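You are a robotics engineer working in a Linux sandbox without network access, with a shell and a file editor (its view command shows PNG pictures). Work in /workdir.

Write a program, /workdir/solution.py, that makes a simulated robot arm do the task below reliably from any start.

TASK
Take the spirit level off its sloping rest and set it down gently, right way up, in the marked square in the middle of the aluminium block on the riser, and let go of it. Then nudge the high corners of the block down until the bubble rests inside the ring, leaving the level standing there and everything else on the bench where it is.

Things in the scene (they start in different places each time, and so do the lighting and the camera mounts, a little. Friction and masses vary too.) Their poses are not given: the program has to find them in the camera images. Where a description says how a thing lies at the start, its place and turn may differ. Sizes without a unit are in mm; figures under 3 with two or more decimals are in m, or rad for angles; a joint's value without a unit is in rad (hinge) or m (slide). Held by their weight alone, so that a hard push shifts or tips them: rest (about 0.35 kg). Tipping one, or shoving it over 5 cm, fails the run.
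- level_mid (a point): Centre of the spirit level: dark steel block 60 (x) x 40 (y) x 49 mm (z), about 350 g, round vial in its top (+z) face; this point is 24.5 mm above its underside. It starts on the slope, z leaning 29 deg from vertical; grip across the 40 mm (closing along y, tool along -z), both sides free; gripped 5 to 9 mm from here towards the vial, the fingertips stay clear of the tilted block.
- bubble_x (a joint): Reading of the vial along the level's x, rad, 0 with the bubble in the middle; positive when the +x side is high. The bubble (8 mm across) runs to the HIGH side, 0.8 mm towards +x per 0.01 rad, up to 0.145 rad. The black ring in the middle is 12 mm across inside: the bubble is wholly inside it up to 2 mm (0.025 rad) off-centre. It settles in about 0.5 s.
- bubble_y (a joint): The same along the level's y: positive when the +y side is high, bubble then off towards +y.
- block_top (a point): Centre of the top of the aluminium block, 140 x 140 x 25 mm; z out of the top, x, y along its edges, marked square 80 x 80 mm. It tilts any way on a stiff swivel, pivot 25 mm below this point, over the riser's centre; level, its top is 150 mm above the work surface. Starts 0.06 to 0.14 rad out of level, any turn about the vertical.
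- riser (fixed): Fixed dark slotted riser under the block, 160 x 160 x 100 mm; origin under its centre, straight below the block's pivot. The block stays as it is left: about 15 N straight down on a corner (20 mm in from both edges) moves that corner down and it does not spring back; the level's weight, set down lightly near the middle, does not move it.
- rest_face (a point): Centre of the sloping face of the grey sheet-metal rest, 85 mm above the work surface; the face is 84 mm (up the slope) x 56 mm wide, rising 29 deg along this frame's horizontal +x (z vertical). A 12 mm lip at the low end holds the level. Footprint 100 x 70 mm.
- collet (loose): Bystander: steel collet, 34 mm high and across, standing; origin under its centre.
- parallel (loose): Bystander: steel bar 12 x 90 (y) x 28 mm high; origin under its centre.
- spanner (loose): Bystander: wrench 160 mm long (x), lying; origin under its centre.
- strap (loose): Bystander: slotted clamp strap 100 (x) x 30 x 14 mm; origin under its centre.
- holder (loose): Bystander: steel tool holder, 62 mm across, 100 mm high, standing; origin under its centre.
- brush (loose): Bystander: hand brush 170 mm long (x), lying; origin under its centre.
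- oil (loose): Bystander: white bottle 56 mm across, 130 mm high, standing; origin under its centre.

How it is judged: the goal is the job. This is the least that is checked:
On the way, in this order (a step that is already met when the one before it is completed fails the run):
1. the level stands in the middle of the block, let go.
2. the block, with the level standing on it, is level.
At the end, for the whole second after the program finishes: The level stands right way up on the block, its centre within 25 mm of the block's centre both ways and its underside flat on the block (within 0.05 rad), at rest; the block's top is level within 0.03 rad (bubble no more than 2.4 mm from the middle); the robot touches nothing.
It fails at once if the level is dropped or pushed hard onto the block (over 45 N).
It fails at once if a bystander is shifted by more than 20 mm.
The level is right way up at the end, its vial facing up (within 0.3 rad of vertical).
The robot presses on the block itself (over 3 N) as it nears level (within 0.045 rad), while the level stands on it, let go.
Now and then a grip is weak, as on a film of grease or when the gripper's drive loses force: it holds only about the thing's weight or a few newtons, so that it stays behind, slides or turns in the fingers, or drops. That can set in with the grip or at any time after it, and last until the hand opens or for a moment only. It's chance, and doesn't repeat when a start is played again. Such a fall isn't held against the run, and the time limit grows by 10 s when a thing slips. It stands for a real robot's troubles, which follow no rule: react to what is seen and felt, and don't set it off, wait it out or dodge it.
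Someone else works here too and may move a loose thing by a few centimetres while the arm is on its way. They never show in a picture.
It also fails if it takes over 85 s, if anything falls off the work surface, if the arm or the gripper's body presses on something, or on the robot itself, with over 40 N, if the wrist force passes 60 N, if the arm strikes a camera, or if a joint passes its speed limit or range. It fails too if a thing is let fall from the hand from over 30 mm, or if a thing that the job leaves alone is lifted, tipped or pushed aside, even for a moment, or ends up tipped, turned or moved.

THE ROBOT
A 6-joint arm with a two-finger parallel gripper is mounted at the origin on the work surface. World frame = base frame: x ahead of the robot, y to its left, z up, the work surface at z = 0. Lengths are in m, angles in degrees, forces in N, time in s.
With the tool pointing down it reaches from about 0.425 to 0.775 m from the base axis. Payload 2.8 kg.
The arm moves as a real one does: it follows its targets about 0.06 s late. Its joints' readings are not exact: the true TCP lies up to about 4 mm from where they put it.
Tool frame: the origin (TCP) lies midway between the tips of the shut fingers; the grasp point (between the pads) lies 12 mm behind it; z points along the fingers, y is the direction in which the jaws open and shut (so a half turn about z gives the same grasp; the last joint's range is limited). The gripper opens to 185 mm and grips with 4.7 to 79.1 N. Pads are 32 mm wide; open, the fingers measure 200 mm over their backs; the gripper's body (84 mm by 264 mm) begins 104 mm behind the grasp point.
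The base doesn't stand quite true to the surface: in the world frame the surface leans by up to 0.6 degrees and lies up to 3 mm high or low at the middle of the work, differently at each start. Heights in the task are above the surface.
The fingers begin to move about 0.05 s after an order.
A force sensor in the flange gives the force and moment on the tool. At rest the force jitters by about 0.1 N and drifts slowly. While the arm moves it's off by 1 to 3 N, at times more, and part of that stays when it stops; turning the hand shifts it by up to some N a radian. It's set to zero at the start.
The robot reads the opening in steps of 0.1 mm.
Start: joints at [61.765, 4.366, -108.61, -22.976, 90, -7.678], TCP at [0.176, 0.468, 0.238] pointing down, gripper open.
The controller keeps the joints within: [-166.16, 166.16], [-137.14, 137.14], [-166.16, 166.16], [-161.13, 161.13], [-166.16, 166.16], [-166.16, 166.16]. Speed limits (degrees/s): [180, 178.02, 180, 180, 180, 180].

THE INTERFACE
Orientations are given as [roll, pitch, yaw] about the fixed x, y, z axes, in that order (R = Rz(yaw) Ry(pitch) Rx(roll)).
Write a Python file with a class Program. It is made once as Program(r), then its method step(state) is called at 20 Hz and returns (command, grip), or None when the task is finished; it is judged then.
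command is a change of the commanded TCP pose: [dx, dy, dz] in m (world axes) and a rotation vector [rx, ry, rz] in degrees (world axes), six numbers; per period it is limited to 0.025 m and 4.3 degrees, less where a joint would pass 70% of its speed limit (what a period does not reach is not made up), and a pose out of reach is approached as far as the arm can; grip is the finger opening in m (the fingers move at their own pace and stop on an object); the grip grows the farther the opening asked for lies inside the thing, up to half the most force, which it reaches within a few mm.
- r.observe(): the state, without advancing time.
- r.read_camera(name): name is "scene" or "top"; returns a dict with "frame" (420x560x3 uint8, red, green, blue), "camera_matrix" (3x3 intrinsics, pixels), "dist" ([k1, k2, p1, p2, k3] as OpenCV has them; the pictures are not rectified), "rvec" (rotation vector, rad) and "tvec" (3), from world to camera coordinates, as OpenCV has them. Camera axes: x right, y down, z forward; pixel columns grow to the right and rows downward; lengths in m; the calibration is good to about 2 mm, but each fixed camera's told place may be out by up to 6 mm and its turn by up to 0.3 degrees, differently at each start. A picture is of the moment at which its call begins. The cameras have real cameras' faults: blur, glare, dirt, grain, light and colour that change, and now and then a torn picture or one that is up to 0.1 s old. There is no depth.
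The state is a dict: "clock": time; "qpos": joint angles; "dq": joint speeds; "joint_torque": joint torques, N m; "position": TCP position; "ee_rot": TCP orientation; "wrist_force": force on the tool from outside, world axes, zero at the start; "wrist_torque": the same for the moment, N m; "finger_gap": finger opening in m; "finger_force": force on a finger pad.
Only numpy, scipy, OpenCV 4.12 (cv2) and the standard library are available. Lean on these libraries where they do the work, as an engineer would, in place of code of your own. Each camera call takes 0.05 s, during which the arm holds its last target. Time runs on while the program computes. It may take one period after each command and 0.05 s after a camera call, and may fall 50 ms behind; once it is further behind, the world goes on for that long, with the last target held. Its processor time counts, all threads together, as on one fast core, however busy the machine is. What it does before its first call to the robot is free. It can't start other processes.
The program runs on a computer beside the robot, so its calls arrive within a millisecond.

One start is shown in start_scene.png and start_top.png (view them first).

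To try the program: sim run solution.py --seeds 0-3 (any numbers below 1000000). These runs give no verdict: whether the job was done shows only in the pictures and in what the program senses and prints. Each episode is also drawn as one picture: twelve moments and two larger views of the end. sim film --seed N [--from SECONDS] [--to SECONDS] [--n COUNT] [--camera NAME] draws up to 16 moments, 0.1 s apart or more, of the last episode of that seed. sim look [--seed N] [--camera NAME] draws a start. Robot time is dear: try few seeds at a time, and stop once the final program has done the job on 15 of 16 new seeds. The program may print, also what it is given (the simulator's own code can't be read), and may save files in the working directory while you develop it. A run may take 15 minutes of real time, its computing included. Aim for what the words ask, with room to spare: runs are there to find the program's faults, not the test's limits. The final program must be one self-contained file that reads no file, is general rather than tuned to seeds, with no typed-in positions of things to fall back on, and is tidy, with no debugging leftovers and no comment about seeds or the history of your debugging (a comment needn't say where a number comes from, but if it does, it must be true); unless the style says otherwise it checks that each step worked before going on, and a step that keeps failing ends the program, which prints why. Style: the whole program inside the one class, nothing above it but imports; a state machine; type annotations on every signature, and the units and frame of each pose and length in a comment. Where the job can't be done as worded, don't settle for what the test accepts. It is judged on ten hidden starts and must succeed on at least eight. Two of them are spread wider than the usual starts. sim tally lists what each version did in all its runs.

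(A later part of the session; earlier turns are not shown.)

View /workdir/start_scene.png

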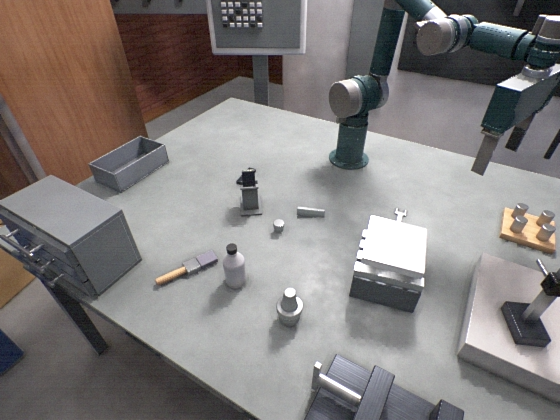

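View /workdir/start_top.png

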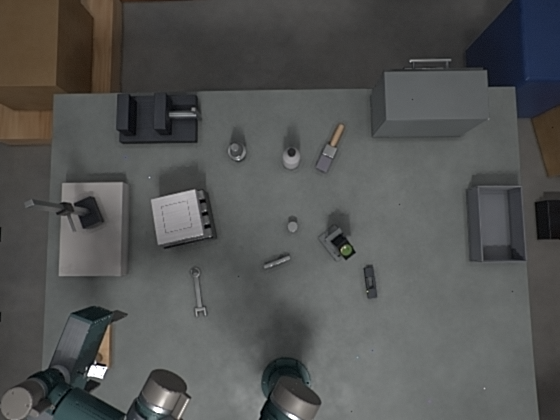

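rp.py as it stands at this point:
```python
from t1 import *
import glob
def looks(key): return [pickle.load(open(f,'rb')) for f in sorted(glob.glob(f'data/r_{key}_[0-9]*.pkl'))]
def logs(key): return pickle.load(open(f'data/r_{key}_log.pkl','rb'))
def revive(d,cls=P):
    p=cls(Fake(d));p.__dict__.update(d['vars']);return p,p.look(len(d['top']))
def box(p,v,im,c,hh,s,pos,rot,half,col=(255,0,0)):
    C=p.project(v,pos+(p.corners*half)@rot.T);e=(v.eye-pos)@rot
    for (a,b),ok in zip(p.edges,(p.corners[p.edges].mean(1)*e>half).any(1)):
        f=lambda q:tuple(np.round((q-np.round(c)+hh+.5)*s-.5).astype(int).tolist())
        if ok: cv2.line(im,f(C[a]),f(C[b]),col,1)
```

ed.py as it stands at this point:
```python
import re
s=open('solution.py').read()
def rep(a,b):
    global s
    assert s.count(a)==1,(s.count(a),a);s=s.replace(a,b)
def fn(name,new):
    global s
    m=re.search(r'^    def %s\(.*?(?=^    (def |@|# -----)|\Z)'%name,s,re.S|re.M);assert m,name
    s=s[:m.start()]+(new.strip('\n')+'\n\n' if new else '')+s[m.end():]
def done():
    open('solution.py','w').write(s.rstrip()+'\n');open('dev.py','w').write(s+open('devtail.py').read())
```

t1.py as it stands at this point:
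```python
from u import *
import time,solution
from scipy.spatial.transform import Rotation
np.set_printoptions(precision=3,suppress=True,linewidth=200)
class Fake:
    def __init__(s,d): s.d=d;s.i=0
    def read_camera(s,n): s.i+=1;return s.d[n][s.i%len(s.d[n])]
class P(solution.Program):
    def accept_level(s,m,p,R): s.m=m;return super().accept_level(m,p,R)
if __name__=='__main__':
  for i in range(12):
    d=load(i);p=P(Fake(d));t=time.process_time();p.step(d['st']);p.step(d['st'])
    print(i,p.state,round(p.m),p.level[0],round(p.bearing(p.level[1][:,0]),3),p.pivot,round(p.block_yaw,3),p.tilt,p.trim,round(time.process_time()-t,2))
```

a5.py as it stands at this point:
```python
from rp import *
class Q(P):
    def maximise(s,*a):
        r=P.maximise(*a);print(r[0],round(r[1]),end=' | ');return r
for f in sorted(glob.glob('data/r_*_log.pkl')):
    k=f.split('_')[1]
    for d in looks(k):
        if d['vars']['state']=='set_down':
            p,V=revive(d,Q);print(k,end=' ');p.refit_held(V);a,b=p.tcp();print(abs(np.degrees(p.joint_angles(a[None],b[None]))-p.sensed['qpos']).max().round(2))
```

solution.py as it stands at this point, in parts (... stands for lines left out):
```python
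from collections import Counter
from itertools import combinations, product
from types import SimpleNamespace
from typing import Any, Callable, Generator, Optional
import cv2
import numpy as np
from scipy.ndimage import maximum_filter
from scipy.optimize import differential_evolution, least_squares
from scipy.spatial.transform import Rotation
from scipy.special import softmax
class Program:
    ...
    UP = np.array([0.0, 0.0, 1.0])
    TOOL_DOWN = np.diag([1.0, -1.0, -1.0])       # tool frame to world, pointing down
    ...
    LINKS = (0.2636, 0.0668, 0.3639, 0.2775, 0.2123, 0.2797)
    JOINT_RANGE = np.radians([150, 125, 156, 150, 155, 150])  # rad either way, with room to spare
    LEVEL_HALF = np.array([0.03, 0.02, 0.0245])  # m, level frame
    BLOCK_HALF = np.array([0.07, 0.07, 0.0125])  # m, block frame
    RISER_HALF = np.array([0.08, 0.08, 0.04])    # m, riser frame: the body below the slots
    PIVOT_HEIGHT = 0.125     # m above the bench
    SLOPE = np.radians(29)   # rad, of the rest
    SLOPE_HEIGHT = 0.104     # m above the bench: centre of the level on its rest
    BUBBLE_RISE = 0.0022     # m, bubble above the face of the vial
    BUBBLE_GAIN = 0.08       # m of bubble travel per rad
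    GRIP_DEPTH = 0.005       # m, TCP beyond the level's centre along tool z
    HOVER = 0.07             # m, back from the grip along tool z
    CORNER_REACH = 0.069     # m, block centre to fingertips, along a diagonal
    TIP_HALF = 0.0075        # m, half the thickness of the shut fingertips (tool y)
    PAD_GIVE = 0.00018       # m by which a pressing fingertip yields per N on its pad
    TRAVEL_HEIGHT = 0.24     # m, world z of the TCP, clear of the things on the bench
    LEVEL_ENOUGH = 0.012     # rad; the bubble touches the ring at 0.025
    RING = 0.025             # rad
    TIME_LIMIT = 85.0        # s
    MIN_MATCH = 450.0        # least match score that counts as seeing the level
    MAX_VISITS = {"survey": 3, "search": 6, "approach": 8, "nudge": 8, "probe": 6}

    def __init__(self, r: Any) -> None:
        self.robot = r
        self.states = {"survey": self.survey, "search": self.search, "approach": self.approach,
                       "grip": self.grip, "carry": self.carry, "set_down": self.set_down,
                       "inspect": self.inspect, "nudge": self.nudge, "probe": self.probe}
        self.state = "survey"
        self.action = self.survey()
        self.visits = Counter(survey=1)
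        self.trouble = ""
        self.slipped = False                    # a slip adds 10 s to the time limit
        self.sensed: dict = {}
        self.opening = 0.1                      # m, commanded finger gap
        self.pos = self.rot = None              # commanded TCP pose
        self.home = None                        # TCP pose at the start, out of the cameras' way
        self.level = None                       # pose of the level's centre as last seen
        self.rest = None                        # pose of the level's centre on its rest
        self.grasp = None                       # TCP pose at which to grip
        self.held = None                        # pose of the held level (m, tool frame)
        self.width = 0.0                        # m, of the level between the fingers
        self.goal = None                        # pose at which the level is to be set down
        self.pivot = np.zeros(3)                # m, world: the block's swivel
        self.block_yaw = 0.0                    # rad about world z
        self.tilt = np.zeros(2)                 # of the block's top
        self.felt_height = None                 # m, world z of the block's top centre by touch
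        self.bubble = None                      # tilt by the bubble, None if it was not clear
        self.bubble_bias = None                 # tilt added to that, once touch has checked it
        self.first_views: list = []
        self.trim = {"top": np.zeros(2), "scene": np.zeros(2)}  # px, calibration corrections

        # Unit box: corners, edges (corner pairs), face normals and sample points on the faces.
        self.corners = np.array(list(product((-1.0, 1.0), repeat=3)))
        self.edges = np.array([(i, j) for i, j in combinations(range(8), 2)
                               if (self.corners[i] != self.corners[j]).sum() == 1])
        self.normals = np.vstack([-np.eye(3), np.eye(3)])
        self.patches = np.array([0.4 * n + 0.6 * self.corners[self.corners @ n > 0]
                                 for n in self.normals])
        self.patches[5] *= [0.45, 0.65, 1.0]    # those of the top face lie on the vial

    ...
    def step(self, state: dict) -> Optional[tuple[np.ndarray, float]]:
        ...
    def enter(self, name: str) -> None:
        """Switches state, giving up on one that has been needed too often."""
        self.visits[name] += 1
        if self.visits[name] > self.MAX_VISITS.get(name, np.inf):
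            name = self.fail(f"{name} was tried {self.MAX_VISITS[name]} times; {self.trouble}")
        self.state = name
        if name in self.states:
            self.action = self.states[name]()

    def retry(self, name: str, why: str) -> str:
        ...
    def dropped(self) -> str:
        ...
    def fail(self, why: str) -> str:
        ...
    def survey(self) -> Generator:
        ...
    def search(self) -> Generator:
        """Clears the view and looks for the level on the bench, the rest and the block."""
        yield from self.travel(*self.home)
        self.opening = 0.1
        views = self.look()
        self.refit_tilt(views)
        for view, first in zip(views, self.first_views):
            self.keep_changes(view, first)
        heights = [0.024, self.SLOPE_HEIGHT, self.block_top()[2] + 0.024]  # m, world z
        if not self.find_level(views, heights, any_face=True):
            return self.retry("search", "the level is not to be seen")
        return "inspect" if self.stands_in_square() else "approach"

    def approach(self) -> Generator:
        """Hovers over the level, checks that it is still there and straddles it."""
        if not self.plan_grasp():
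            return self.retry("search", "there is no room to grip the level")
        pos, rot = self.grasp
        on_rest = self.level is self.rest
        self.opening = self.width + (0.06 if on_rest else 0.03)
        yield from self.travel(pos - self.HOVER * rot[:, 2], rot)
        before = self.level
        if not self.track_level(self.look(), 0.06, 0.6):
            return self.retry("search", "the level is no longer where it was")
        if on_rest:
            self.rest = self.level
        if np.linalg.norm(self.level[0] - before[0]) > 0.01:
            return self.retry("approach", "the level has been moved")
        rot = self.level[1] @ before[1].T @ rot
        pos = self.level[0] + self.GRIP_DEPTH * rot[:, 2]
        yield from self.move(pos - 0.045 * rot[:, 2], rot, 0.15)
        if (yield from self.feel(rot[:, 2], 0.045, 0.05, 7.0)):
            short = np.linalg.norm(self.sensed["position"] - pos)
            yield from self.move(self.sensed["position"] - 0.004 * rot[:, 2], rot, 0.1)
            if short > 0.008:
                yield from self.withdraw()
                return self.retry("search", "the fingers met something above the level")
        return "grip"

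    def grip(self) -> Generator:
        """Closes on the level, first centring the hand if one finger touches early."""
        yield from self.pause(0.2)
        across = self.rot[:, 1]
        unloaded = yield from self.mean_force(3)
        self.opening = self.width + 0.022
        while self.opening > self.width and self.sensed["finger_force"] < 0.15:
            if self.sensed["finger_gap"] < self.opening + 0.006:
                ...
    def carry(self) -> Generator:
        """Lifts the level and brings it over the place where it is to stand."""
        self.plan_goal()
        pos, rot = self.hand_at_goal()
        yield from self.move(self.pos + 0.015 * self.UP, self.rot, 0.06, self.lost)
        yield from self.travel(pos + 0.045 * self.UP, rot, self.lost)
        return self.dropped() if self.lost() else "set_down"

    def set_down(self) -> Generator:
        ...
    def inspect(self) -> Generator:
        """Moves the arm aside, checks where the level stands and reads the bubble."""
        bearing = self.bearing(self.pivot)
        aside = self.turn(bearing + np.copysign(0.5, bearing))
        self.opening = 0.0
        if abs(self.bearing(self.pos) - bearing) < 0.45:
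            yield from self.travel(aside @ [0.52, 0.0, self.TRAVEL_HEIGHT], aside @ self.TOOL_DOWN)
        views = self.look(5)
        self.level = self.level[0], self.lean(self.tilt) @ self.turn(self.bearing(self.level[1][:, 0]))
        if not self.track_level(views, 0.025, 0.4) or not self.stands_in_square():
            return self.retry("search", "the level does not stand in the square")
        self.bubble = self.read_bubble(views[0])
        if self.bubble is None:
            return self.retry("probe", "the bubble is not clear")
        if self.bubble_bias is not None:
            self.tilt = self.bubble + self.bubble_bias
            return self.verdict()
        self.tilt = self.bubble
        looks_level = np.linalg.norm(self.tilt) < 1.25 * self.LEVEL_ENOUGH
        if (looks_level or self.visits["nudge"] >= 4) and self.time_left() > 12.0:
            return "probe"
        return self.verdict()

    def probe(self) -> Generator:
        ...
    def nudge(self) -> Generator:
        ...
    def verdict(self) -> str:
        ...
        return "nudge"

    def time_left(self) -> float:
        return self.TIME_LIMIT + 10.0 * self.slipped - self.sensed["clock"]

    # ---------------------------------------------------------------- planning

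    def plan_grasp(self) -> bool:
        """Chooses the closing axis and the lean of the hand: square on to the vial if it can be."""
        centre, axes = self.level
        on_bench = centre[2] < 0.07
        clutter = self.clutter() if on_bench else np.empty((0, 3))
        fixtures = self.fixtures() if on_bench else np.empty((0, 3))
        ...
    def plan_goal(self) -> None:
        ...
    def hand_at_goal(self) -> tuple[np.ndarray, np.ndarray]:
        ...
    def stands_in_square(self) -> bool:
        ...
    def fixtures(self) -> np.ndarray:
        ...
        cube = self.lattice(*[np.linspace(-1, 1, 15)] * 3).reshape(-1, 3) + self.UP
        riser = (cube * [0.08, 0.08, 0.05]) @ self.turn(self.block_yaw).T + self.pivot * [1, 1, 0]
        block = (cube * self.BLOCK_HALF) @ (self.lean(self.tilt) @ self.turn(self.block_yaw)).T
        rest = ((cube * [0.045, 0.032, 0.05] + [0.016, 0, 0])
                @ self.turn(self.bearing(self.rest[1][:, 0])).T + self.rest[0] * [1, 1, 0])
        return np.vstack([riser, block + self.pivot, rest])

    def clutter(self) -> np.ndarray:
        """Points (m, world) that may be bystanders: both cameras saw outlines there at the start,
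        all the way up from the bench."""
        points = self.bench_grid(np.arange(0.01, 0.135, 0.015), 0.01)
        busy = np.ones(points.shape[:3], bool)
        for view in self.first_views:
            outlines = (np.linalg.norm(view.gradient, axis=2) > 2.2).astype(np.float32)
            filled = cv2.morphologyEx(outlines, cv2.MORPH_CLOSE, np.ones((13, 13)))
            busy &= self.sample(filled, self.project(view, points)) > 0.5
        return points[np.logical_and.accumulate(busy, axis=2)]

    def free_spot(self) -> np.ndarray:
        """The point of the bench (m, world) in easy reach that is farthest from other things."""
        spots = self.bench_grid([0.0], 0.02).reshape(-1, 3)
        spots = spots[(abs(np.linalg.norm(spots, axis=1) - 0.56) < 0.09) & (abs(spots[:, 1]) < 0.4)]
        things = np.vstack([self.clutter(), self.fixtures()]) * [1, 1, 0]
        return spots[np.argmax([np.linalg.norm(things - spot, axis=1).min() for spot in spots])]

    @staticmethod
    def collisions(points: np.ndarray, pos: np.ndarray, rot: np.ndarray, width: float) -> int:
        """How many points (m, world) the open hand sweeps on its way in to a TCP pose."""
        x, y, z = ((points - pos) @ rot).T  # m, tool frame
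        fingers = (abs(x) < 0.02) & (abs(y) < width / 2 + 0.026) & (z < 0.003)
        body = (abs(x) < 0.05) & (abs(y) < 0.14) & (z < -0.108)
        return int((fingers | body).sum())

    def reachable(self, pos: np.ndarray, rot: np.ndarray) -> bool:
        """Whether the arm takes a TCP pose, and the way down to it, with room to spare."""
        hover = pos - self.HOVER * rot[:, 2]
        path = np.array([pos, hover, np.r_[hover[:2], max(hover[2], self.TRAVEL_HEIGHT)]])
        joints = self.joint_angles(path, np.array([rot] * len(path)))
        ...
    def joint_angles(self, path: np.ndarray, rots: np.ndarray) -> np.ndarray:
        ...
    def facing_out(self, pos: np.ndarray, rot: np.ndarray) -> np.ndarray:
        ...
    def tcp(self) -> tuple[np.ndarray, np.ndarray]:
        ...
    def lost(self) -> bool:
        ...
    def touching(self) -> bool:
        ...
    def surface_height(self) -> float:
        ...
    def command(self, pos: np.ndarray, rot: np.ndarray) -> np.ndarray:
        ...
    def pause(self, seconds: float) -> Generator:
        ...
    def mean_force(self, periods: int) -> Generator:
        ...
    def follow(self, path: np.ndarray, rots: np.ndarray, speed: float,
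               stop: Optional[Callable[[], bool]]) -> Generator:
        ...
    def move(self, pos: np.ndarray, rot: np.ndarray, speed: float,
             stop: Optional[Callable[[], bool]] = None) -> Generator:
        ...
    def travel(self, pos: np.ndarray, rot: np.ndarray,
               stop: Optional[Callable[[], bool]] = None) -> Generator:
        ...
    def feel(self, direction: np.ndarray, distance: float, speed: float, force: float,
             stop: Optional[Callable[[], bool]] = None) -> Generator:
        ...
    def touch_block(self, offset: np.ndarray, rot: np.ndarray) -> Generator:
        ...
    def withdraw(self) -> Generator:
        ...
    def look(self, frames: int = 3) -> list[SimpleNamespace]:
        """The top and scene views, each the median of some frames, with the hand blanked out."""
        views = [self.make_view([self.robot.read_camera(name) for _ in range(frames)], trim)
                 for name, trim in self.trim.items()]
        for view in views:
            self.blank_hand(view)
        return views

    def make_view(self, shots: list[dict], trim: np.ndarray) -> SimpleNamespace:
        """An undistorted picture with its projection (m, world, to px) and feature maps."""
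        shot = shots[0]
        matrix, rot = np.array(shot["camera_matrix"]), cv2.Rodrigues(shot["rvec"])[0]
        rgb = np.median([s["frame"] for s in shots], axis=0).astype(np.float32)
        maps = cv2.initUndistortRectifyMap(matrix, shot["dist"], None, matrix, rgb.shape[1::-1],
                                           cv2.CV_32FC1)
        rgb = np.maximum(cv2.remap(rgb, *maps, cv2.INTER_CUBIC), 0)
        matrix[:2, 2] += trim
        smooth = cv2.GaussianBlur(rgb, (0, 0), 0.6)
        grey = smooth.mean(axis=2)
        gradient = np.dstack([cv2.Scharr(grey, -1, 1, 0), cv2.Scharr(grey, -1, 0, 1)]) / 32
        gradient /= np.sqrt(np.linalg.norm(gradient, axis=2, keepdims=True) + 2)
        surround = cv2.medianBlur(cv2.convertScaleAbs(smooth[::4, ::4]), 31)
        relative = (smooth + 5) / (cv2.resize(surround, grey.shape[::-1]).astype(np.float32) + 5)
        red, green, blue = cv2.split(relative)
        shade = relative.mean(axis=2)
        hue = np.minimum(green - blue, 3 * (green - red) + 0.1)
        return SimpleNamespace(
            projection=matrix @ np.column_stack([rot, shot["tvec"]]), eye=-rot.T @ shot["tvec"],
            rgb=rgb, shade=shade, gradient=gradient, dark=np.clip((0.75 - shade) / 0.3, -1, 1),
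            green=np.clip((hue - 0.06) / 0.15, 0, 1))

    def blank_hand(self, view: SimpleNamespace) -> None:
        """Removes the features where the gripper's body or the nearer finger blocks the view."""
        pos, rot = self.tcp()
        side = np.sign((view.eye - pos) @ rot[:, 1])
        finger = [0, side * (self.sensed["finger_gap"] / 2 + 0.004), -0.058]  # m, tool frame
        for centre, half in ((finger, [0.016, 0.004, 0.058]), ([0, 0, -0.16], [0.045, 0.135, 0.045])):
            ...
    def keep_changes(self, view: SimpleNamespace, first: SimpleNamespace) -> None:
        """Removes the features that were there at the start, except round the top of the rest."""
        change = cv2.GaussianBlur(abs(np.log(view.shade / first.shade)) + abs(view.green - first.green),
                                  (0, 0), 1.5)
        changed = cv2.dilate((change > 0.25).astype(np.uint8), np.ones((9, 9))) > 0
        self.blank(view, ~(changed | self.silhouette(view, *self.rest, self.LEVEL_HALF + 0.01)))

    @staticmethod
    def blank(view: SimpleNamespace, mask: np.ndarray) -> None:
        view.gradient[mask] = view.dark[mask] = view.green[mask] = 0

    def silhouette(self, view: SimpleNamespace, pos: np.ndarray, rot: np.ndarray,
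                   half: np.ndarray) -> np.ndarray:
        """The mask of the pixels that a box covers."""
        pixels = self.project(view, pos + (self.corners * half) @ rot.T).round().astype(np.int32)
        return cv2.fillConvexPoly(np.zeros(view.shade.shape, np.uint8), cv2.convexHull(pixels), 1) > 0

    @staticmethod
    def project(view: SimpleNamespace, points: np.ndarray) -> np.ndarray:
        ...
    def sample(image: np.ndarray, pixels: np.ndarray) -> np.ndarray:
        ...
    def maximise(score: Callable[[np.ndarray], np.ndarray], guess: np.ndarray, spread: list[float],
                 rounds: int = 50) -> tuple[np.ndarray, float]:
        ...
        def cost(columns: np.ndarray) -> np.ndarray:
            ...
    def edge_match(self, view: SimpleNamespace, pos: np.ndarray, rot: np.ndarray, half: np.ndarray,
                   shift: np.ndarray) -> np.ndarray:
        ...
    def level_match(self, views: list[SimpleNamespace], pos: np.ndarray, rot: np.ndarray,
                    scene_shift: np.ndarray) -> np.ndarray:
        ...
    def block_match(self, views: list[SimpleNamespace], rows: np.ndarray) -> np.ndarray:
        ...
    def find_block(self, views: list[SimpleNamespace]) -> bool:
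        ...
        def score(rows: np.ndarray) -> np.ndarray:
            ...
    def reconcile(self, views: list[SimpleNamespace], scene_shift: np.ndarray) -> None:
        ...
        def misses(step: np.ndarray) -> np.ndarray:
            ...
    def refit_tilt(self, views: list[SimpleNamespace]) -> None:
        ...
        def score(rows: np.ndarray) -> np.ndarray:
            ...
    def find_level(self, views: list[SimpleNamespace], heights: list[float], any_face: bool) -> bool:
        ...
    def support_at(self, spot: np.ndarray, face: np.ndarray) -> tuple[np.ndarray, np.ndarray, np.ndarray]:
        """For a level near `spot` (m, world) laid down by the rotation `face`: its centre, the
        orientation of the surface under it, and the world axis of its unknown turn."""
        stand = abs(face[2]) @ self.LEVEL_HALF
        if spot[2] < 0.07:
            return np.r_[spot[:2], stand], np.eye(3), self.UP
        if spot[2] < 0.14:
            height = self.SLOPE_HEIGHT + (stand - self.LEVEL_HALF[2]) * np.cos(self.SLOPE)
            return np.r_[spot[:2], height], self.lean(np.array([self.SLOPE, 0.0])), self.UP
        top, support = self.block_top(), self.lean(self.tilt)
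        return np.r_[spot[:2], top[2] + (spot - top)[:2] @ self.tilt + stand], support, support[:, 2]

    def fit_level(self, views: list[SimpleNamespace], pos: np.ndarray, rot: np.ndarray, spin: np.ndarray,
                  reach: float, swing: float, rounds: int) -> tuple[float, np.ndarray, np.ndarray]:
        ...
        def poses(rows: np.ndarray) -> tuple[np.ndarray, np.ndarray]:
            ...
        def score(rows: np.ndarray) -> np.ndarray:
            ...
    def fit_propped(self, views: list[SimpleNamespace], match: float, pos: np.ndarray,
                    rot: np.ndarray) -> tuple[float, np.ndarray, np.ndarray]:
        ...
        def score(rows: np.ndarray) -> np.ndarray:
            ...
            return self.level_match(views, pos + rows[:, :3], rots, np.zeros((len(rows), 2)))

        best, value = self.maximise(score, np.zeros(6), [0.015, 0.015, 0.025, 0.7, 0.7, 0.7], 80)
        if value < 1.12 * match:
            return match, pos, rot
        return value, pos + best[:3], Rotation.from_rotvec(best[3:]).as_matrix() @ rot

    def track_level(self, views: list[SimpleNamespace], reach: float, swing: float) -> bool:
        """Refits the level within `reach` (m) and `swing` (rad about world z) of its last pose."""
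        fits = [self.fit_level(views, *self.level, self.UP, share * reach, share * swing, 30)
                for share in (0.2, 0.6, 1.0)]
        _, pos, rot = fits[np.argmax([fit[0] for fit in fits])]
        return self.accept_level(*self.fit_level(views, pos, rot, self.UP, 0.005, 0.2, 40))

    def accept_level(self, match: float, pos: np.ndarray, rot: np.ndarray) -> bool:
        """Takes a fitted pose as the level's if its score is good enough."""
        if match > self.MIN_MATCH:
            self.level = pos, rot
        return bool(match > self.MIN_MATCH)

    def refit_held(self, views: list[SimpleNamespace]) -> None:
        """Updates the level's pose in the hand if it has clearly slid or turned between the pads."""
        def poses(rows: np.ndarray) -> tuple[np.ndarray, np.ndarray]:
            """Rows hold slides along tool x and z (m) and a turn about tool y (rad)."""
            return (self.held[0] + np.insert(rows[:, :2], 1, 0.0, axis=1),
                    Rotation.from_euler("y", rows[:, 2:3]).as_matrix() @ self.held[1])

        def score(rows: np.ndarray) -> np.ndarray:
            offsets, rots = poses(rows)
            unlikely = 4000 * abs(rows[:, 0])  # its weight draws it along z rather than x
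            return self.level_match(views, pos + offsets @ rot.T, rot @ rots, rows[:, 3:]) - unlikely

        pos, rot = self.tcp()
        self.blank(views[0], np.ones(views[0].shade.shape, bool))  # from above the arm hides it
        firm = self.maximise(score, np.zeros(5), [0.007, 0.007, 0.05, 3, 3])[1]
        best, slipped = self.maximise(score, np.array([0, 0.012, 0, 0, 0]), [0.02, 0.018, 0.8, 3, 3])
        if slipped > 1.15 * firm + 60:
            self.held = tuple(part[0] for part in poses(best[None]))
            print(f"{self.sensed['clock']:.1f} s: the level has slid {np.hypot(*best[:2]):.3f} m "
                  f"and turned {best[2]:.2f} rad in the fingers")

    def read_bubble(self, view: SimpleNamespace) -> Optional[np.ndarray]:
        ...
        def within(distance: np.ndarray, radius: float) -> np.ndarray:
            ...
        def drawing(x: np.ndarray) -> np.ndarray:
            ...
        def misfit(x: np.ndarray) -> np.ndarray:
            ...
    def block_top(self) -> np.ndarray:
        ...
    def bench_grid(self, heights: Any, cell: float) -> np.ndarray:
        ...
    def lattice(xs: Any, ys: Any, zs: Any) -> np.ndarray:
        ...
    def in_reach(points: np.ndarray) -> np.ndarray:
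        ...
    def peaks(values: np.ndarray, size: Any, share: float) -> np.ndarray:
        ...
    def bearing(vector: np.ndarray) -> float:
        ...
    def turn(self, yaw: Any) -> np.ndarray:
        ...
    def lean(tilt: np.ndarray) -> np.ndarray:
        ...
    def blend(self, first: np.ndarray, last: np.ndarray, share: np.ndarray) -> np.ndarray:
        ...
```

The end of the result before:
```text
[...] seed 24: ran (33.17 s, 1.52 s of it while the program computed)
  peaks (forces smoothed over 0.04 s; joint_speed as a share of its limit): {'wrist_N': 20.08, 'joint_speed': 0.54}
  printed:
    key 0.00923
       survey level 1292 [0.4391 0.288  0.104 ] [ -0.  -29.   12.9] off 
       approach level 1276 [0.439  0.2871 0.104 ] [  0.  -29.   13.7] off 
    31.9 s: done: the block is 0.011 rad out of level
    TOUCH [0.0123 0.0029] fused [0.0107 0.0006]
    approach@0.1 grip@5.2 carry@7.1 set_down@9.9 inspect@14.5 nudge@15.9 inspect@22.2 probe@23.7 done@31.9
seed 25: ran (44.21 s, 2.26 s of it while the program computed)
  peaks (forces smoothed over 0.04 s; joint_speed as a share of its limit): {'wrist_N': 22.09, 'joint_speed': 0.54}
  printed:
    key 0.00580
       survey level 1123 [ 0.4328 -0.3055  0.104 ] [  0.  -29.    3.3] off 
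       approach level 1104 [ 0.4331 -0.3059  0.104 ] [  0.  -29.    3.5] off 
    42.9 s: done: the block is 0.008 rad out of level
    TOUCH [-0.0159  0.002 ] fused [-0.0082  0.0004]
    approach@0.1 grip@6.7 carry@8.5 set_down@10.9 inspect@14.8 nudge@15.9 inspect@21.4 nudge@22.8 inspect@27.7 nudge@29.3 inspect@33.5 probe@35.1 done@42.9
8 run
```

```bash
cd /workdir; cat > droptail.py <<'E'

Dev=Program
class Program(Dev):
    armed=True;n=0
    def step(s,st):
        o=super().step(st)
        if o is None: return o
        if s.state=='carry' and s.armed:
            u=(int(s.key[-3:])*.618)%1
            if np.linalg.norm(s.pos-s.rest[0])>(.08+.9*u)*np.linalg.norm(s.goal[0]-s.rest[0]): s.armed=False;s.n=4;print('DROP',round(u,2),s.pos)
        if s.n: s.n-=1;return o[0],.046
        return o
E
cat dev.py droptail.py > drop.py; sim run drop.py --seeds 30-35 | grep -v -e 'inspect level' -e expected
```

```text
seed 30: ran (58.06 s, 4.16 s of it while the program computed)
  peaks (forces smoothed over 0.04 s; joint_speed as a share of its limit): {'wrist_N': 18.65, 'joint_speed': 0.57}
  printed:
    key 0.01553
       survey level 1302 [ 0.6493 -0.2192  0.104 ] [  0.  -29.    5.8] off 
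       approach level 1218 [ 0.6481 -0.22    0.104 ] [  0.  -29.    6.7] off 
    DROP 0.75 [0.6466 0.1514 0.24  ]
    11.1 s: the level slipped out of the fingers; next: search
       search level 1293 [0.7086 0.141  0.0245] [   0.     0.  -106.8] off 
       approach level 770 [0.7012 0.1386 0.0245] [   0.     0.  -108.9] off 
    56.8 s: done: the block is 0.005 rad out of level
    TOUCH [-0.0106 -0.0012] fused [-0.0046  0.0029]
    approach@0.1 grip@6.6 carry@8.4 search@11.1 approach@13.1 grip@19.9 carry@21.5 set_down@24.1 inspect@28.1 nudge@29.4 inspect@37.3 nudge@39.5 inspect@45.0 probe@47.1 done@56.8
seed 31: ran (60.78 s, 4.12 s of it while the program computed)
  peaks (forces smoothed over 0.04 s; joint_speed as a share of its limit): {'wrist_N': 19.55, 'joint_speed': 0.54}
  printed:
    key 0.02848
       survey level 1362 [0.4538 0.2662 0.104 ] [  0.  -29.   16.7] off 
       approach level 1089 [0.4529 0.2663 0.104 ] [  0.  -29.   15.3] off 
    DROP 0.06 [0.4553 0.2669 0.1861]
    8.7 s: the level slipped out of the fingers; next: search
       search level 1311 [0.4588 0.2564 0.104 ] [  0. -29.  16.] off 
       approach level 977 [0.4583 0.2561 0.104 ] [ -0.  -29.   16.4] off 
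    18.2 s: the level slipped out of the fingers; next: search
       search level 1344 [0.4604 0.2558 0.104 ] [  0.  -29.   15.9] off 
       approach level 995 [0.4601 0.2558 0.104 ] [ -0.  -29.   16.6] off 
    59.5 s: done: the block is 0.008 rad out of level
    TOUCH [-0.0078  0.0143] fused [-0.0011  0.0076]
    approach@0.1 grip@5.4 carry@7.2 search@8.7 approach@10.4 grip@15.3 carry@16.9 search@18.2 approach@20.4 grip@25.4 carry@27.0 set_down@29.9 inspect@34.7 nudge@36.0 inspect@42.0 nudge@43.5 inspect@49.1 probe@51.1 done@59.5
seed 32: ran (47.08 s, 2.92 s of it while the program computed)
  peaks (forces smoothed over 0.04 s; joint_speed as a share of its limit): {'wrist_N': 20.1, 'joint_speed': 0.55}
  printed:
    key 0.02514
       survey level 1364 [0.5213 0.1535 0.104 ] [ -0.  -29.    0.7] off 
       approach level 1280 [0.5226 0.1532 0.104 ] [ -0.  -29.    0.3] off 
    DROP 0.65 [ 0.621  -0.0327  0.24  ]
    9.7 s: the level slipped out of the fingers; next: search
       search level 1346 [ 0.6565 -0.0609  0.0245] [ 0.   0.  36.5] off 
       approach level 802 [ 0.6611 -0.0643  0.0245] [ 0.   0.  40.9] off 
    45.8 s: done: the block is 0.006 rad out of level
    TOUCH [ 0.0071 -0.0034] fused [ 0.0035 -0.0054]
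    approach@0.1 grip@5.7 carry@7.5 search@9.7 approach@12.3 grip@18.6 carry@20.4 set_down@22.9 inspect@26.8 nudge@28.5 inspect@34.7 probe@36.3 done@45.8
seed 33: ran (53.09 s, 3.09 s of it while the program computed)
  peaks (forces smoothed over 0.04 s; joint_speed as a share of its limit): {'wrist_N': 21.46, 'joint_speed': 0.54}
  printed:
    key 0.00294
       survey level 1475 [0.5587 0.2624 0.104 ] [ -0.  -29.  -14.2] off 
       approach level 1333 [0.5588 0.261  0.104 ] [  0.  -29.  -13.9] off 
    DROP 0.69 [ 0.5383 -0.1025  0.24  ]
    9.8 s: the level slipped out of the fingers; next: search
       search level 1105 [ 0.5166 -0.1477  0.0245] [   0.     0.  -164.3] off 
       approach level 582 [ 0.5193 -0.151   0.0245] [   0.     0.  -166.4] off 
    TOUCH [-0.0069  0.0149] fused [-0.0031  0.0125]
    51.0 s: done: the block is 0.001 rad out of level
    approach@0.1 grip@5.7 carry@7.4 search@9.8 approach@12.5 grip@18.9 carry@20.5 set_down@23.1 inspect@27.1 nudge@28.6 inspect@34.8 probe@37.0 nudge@45.0 inspect@48.8 done@51.0
seed 34: ran (49.66 s, 3.26 s of it while the program computed)
  peaks (forces smoothed over 0.04 s; joint_speed as a share of its limit): {'wrist_N': 21.31, 'joint_speed': 0.54}
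  printed:
    /workdir/drop.py:148: UserWarning: Gimbal lock detected. Setting third angle to zero since it is not possible to uniquely determine all angles.
      if not self.find_level(views, heights, any_face=True):
    /workdir/drop.py:161: UserWarning: Gimbal lock detected. Setting third angle to zero since it is not possible to uniquely determine all angles.
      if not self.track_level(self.look(), 0.06, 0.6):
    key 0.02240
       survey level 1165 [ 0.4364 -0.2871  0.104 ] [ -0.  -29.   15.7] off 
       approach level 1170 [ 0.4364 -0.287   0.104 ] [  0.  -29.   14.8] off 
    DROP 0.32 [ 0.5395 -0.1113  0.24  ]
    10.5 s: the level slipped out of the fingers; next: search
       search level 1093 [0.6427 0.0209 0.03  ] [68.1 90.   0. ] off 
       approach level 1080 [0.6424 0.0196 0.03  ] [68.1 90.   0. ] off 
    48.4 s: done: the block is 0.010 rad out of level
    TOUCH [ 0.0064 -0.0028] fused [ 0.0101 -0.0027]
    approach@0.1 grip@6.5 carry@8.2 search@10.5 approach@13.0 grip@19.7 carry@21.3 set_down@24.5 inspect@29.1 nudge@31.2 inspect@37.7 probe@39.3 done@48.4
seed 35: stopped at 85.00 s: out of time (85.0 s, 11.1 s of it while the program computed)
  peaks (forces smoothed over 0.04 s; joint_speed as a share of its limit): {'wrist_N': 12.1, 'joint_speed': 0.54}
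  printed:
    key 0.00969
       survey level 1138 [0.4184 0.2225 0.104 ] [  0.  -29.   20.9] off 
       approach level 903 [0.4206 0.2234 0.104 ] [  0.  -29.   20.6] off 
    DROP 0.84 [ 0.6071 -0.214   0.24  ]
    10.2 s: the level slipped out of the fingers; next: search
       search level 937 [ 0.5864 -0.0703  0.02  ] [  90.    -0.  -132.1] off 
       approach level 571 [ 0.5878 -0.0751  0.02  ] [  90.     0.  -132.6] off 
    29.1 s: the level was put on the bench for a better grip; next: search
       search level 906 [0.5965 0.1372 0.02  ] [ 90.    0.  -77.3] off 
       approach level 718 [0.5948 0.1299 0.02  ] [ 90.    0.  -73.2] off 
    45.3 s: the level was put on the bench for a better grip; next: search
       search level 908 [0.6068 0.14   0.02  ] [ 90.    0.  -77.1] off 
       approach level 689 [0.6071 0.1362 0.02  ] [ 90.    0.  -72.6] off 
    61.8 s: the level was put on the bench for a better grip; next: search
       search level 900 [0.6037 0.1393 0.02  ] [ 90.    0.  -77.2] off 
       approach level 726 [0.6011 0.1333 0.02  ] [ 90.    0.  -73.8] off 
    77.4 s: the level was put on the bench for a better grip; next: search
       search level 930 [0.6044 0.1393 0.02  ] [ 90.   0. -79.] off 
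       approach level 721 [0.6007 0.134  0.02  ] [ 90.    0.  -75.3] off 
seed 30 drawn, picture: /workdir/pics/film_46_30.png
seed 31 drawn, picture: /workdir/pics/film_46_31.png
seed 32 drawn, picture: /workdir/pics/film_46_32.png
seed 33 drawn, picture: /workdir/pics/film_46_33.png
seed 34 drawn, picture: /workdir/pics/film_46_34.png
seed 35 drawn, picture: /workdir/pics/film_46_35.png
6 run
```

```bash
cd /workdir; cat > a6.py <<'E'
from rp import *
import sys
o=[]
for k in sys.argv[1:]:
    L=looks(k);n=0
    for a,d in zip(L,L[1:]):
        if a['vars']['state']=='search' and n<2:
          n+=1
          for e in(a,d):
            p,V=revive(e);lv=d['vars']['level']
            for v in V:
                c=p.project(v,lv[0]);im=crop(v.rgb,c,36,3).copy();box(p,v,im,c,36,3,*lv,p.LEVEL_HALF);box(p,v,im,c,36,3,lv[0]+.0245*lv[1][:,2],lv[1],np.array([.004,.004,.001]),(0,255,255));o.append(im)
save('fit',grid(o,8))
E
python3 a6.py 0.00969 0.01553 0.02514 0.00294 0.02240
```

View /workdir/pics/fit.png

View /workdir/pics/film_46_35.png

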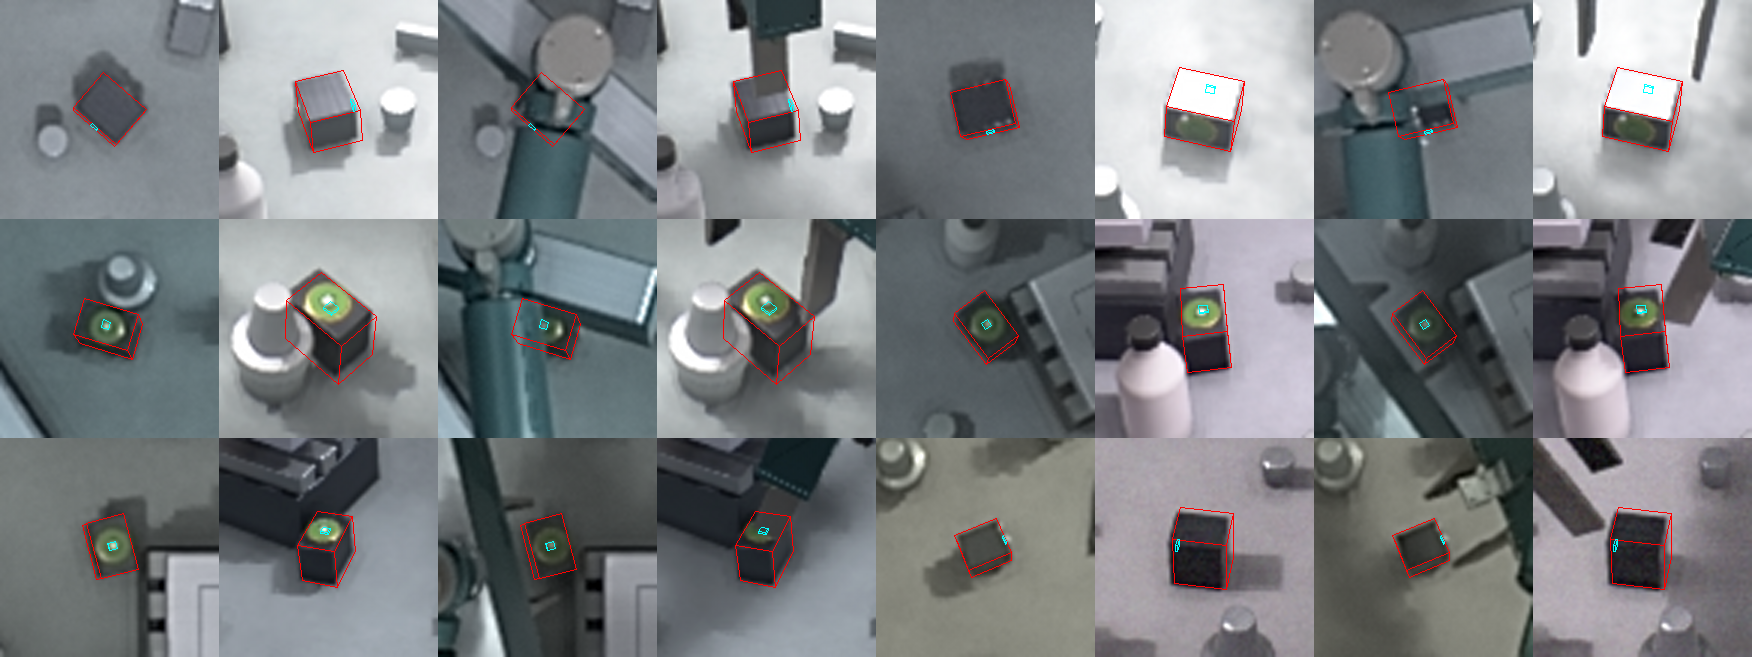

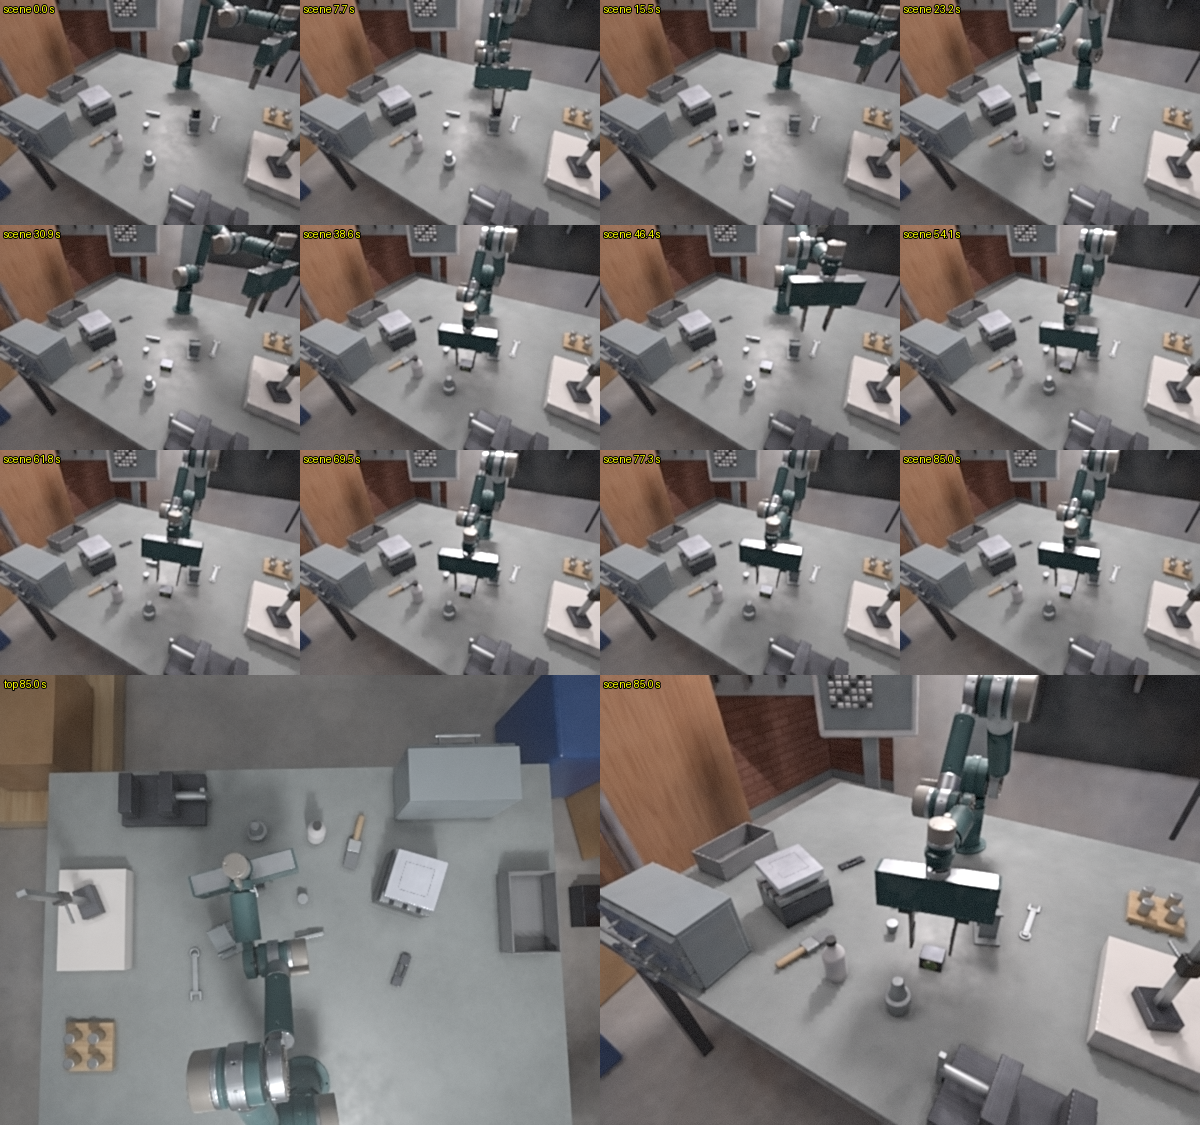

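```bash
cd /workdir; cat > e4.py <<'E'
from ed import *
rep('''        hue = np.minimum(green - blue, 3 * (green - red) + 0.1)
''','''        hue = np.minimum(green - blue, 3 * (green - red) + 0.1 * shade) / np.clip(shade, 0.35, 1)
''')
rep('(hue - 0.06) / 0.15','(hue - 0.07) / 0.15')
fn('blank_hand','''
    def blank_arm(self, view: SimpleNamespace) -> None:
        """Removes the features where the wrist, the gripper's body or the nearer finger is in view."""
        pos, rot = self.tcp()
        side = np.sign((view.eye - pos) @ rot[:, 1])
        parts = (([0, side * (self.sensed["finger_gap"] / 2 + 0.004), -0.058], [0.016, 0.004, 0.058]),
                 ([0, 0, -0.16], [0.045, 0.135, 0.045]),
                 ([0, 0, -0.27], [0.045, 0.045, 0.07]))  # centres and half sizes: m, tool frame
        for centre, half in parts:
            self.blank(view, self.silhouette(view, pos + rot @ centre, rot, np.array(half)))
        base, lift, elbow, wrist = np.radians(self.sensed["qpos"][:4])
        link = Rotation.from_euler("ZY", [base, lift - elbow + wrist]).as_matrix()
        centre = pos - self.LINKS[5] * rot[:, 2] - link @ [0, 0, 0.14]
        self.blank(view, self.silhouette(view, centre, link, np.array([0.05, 0.05, 0.14])))
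''')
rep('self.blank_hand(view)','self.blank_arm(view)')
rep('with the hand blanked out','with the arm blanked out')
fn('approach','''
    def approach(self) -> Generator:
        """Hovers over the level, checks that it is still there and straddles it."""
        _, grasp, self.width = self.best_grasp(self.level)
        if grasp is None:
            return self.retry("search", "there is no room to grip the level")
        pos, rot = grasp
        self.opening = self.width + (0.03 if self.on_bench(pos) else 0.06)
        yield from self.travel(pos - self.HOVER * rot[:, 2], rot)
        match, centre, axes = self.track_level(self.look(), 0.06, 0.6)
        if (np.linalg.norm(centre - self.level[0]) > 0.01
                or Rotation.from_matrix(axes @ self.level[1].T).magnitude() > 0.15):
            if match > self.CLEAR_MATCH:
                if np.linalg.norm(self.level[0] - self.rest[0]) < 0.02:
                    self.rest = centre, axes @ self.level[1].T @ self.rest[1]
                self.level = centre, axes
                return self.retry("approach", "the level has been moved")
            if self.doubted is None or np.linalg.norm(self.doubted - self.level[0]) > 0.01:
                self.doubted = self.level[0]
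                return self.retry("search", "the level may have been moved")
        yield from self.move(pos - 0.045 * rot[:, 2], rot, 0.15)
        if (yield from self.feel(rot[:, 2], 0.045, 0.05, 7.0)):
            short = np.linalg.norm(self.sensed["position"] - pos)
            yield from self.move(self.sensed["position"] - 0.004 * rot[:, 2], rot, 0.1)
            if short > 0.008:
                yield from self.withdraw()
                return self.retry("search", "the fingers met something above the level")
        return "grip"
''')
rep('''        self.grasp = None                       # TCP pose at which to grip
''','''        self.doubted = None                     # m, world: level's place already given a second look
''')
rep('''        self.first_views: list = []
''','''        self.clutter = np.empty((0, 3))         # m, world: points that may belong to bystanders
        self.first_views: list = []
''')
rep('''        self.refit_tilt(views)
''','''        self.clutter = self.find_clutter()
        if not self.visits["nudge"]:
            self.refit_tilt(views)
''')
rep('''    def clutter(self)''','''    def find_clutter(self)''')
rep('''    MAX_VISITS''','''    CLEAR_MATCH = 800.0      # match score above which a fit is trusted past the hovering hand
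    MAX_VISITS''')
rep('''        self.plan_goal()
        pos, rot = self.hand_at_goal()
''','''        self.goal = self.goal_on_block(self.held[1]) or self.goal_on_bench(self.held[1])
        if self.goal is None:
            yield from self.withdraw()
            return self.fail("the level cannot be turned upright from where it lies")
        pos, rot = self.hand_at_goal()
''')
fn('plan_grasp','''
    def best_grasp(self, level: tuple) -> tuple[float, Optional[tuple], float]:
        """Cost, TCP pose and width (m) of the best grip on the level at a pose. The cost is mainly
        the hand's angle (rad) from square on to the vial, plus REGRIP_COST if a second grip is needed."""
        centre, axes = level
        fixtures = self.fixtures()
        best = np.inf, None, 0.0
        for angle, axis in product(sorted(np.radians(np.arange(-180, 180, 7.5)), key=abs), (1, 0)):
            cost = abs(angle) + 0.3 * (axis == 0)
            across, width = axes[:, axis], 2 * self.LEVEL_HALF[axis]
            ahead = Rotation.from_rotvec(angle * across).apply(-axes[:, 2])
            if ahead[2] > -0.68 or cost >= best[0]:
                continue
            pos = centre + self.GRIP_DEPTH * ahead
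            rot = self.facing_out(pos, np.column_stack([np.cross(across, ahead), across, ahead]))
            if not self.reachable(pos, rot):
                continue
            if self.on_bench(centre):
                if self.collisions(fixtures, pos, rot, width):
                    continue
                cost += 0.1 * self.collisions(self.clutter, pos, rot, width)
            cost += self.REGRIP_COST * (self.goal_on_block(rot.T @ axes) is None)
            if cost < best[0]:
                best = cost, (pos, rot), width
        return best
''')
rep('''    TIME_LIMIT =''','''    REGRIP_COST = 2.0        # counts like so many rad of hand angle in choosing a grip
    TIME_LIMIT =''')
fn('plan_goal','''
    def goal_on_block(self, held: np.ndarray) -> Optional[tuple]:
        """The handiest upright pose in the marked square for a level held so (level frame to tool
        frame), or None if the hand cannot get it there."""
        top, lean = self.block_top(), self.lean(self.tilt)
        rots = lean @ self.turn(self.block_yaw + np.pi / 2 * np.arange(4))
        hands = rots @ held.T
        centre = top + self.LEVEL_HALF[2] * lean[:, 2]
        for i in np.argsort(hands[:, :, 1] @ np.cross(self.UP, top)):
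            if held[2, 2] < -0.45 and self.reachable(centre, hands[i]):
                return centre, rots[i]
        return None

    def goal_on_bench(self, held: np.ndarray) -> Optional[tuple]:
        """A pose on a free part of the bench for a level held so (level frame to tool frame), from
        which one more grip will get it upright onto the block."""
        things = np.vstack([self.clutter, self.fixtures()])
        spots = self.bench_grid([0.0], 0.02)[:, :, 0]
        handy = (abs(np.linalg.norm(spots, axis=2) - 0.54) < 0.12) & (abs(spots[..., 1]) < 0.42)
        room = KDTree(things[:, :2]).query(spots[..., :2])[0] * handy
        squares = Rotation.create_group("O").as_matrix()
        rots = np.vstack([squares, self.turn(np.pi / 4) @ squares])
        hands = rots @ held.T
        order = np.argsort(hands[:, 2, 2] - rots[:, 2, 2])
        for index, i in product(self.peaks(room, 5, 0.4)[:5], order):
            centre = spots[tuple(index)] + abs(rots[i, 2]) @ self.LEVEL_HALF * self.UP
            if (hands[i, 2, 2] < -0.68 and rots[i, 2, 2] > -0.5 and self.reachable(centre, hands[i])
                    and not self.collisions(things, centre, hands[i], self.width)
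                    and self.best_grasp((centre, rots[i]))[0] < 1.25):
                return centre, rots[i]
        return None
''')
fn('free_spot','')
rep('from scipy.spatial.transform','from scipy.spatial import KDTree\nfrom scipy.spatial.transform')
rep('''    @staticmethod
    def in_reach''','''    @staticmethod
    def on_bench(centre: np.ndarray) -> bool:
        """Whether a level centred there (m, world) lies on the bench, not on the rest or the block."""
        return bool(centre[2] < 0.07)

    @staticmethod
    def in_reach''')
rep('if spot[2] < 0.07:','if self.on_bench(spot):')
fn('track_level','''
    def track_level(self, views: list[SimpleNamespace], reach: float,
                    swing: float) -> tuple[float, np.ndarray, np.ndarray]:
        """Score and pose of the level within `reach` (m) and `swing` (rad about world z) of its last pose."""
        fits = [self.fit_level(views, *self.level, self.UP, share * reach, share * swing, 30)
                for share in (0.2, 0.6, 1.0)]
        _, pos, rot = fits[np.argmax([fit[0] for fit in fits])]
        return self.fit_level(views, pos, rot, self.UP, 0.005, 0.2, 40)
''')
rep('''        if not self.track_level(views, 0.025, 0.4) or not self.stands_in_square():
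            return self.retry("search", "the level does not stand in the square")
''','''        seen = self.accept_level(*self.track_level(views, 0.025, 0.4))
        if not (seen and self.stands_in_square() and self.vial_shows(views)):
            return self.retry("search", "the level does not stand upright in the square")
''')
rep('''    def refit_held''','''    def vial_shows(self, views: list[SimpleNamespace]) -> bool:
        """Whether either view has green where the vial should be."""
        points = self.level[0] + (self.patches[5] * self.LEVEL_HALF) @ self.level[1].T
        return any(self.sample(view.green, self.project(view, points)).mean() > 0.1 for view in views)

    def refit_held''')
done()
E
python3 e4.py; python3 t1.py | cut -c1-60; cat > a7.py <<'E'
from rp import *
from multiprocessing import Pool
cv2.setNumThreads(0)
def one(f):
    k=f.split('_')[1];L=looks(k);o=[];rng=np.random.default_rng(int(k[-4:]))
    for d in L:
        st=d['vars']['state']
        if st=='search':
            p,V=revive(d);p.first_views=revive(L[1])[1];p.refit_tilt(V);p.clutter=p.find_clutter();t=time.process_time()
            for v,w in zip(V,p.first_views): p.keep_changes(v,w)
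            p.find_level(V,[.024,.104,.174],True);t1=time.process_time();c,g,p.width=p.best_grasp(p.level);h=g[1].T@p.level[1];goal=p.goal_on_block(h) or p.goal_on_bench(h)
            o.append(f'\n   search {p.m:.0f} {p.level[0]} z={p.level[1][:,2]} cost {c:.2f} goal {goal[0]} {goal[1][:,2]} t {t1-t:.1f} {time.process_time()-t1:.1f} nclut {len(p.clutter)}')
        if st=='approach':
            p,V=revive(d);l=p.level;m,c,R=p.track_level(V,.06,.6);E=[]
            for j in range(4):
                a=rng.uniform(0,7);p.level=l[0]+.045*np.array([np.cos(a),np.sin(a),0]),p.turn(rng.uniform(-.3,.3))@l[1];E.append(round(np.linalg.norm(p.track_level(V,.06,.6)[1]-c)*1e3))
            o.append(f'hover {m:.0f} d={np.linalg.norm(c-l[0])*1e3:.1f} {E}')
        if st=='inspect':
            p,V=revive(d);p.accept_level(*p.track_level(V,.025,.4));o.append('ok' if p.vial_shows(V) else 'NOVIAL')
    return k+' '+' '.join(o)
print('\n'.join(Pool(4).map(one,sorted(glob.glob('data/r_*_log.pkl')))))
for k in('0.01068','0.02848'):
    log,_=logs(k);i=[i for i,l in enumerate(log) if l['tag']=='search' and log[i-1]['tag']=='carry'][-1]
    print([(round(l['position'][2]*1e3),round(l['finger_gap']*1e3,1),round(l['finger_force'],1)) for l in log[i-32:i+2]])
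E
OMP_NUM_THREADS=1 python3 a7.py
```

```text
0 approach 1438 [ 0.633 -0.231  0.104] 0.198 [0.443 0.256 0.
1 approach 1334 [0.527 0.313 0.104] -0.225 [ 0.603 -0.157  0
2 approach 1362 [ 0.537 -0.236  0.104] -0.722 [0.409 0.231 0
3 approach 1337 [0.394 0.256 0.104] -0.058 [ 0.501 -0.293  0
4 approach 1376 [ 0.633 -0.119  0.104] -0.061 [0.618 0.09  0
5 approach 1550 [0.548 0.236 0.104] -0.463 [ 0.585 -0.247  0
6 approach 1312 [ 0.623 -0.2    0.104] -0.46 [0.583 0.254 0.
7 approach 1103 [0.426 0.245 0.104] 0.301 [ 0.607 -0.197  0.
8 approach 1411 [ 0.535 -0.268  0.104] -0.178 [0.527 0.261 0
9 approach 1595 [0.572 0.129 0.104] -0.097 [ 0.617 -0.112  0
10 approach 1361 [ 0.506 -0.218  0.104] 0.134 [0.598 0.081 0
11 approach 1272 [ 0.541 -0.189  0.104] -0.634 [0.424 0.315 
multiprocessing.pool.RemoteTraceback: 
"""
Traceback (most recent call last):
  File "/workdir/a7.py", line 12, in one
    o.append(f'\n   search {p.m:.0f} {p.level[0]} z={p.level[1][:,2]} cost {c:.2f} goal {goal[0]} {goal[1][:,2]} t {t1-t:.1f} {time.process_time()-t1:.1f} nclut {len(p.clutter)}')
                                                                                         ~~~~^^^
TypeError: 'NoneType' object is not subscriptable
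"""

The above exception was the direct cause of the following exception:

Traceback (most recent call last):
  File "/workdir/a7.py", line 21, in <module>
    print('\n'.join(Pool(4).map(one,sorted(glob.glob('data/r_*_log.pkl')))))
                    ~~~~~~~~~~~^^^^^^^^^^^^^^^^^^^^^^^^^^^^^^^^^^^^^^^^^^^
TypeError: 'NoneType' object is not subscriptable
```

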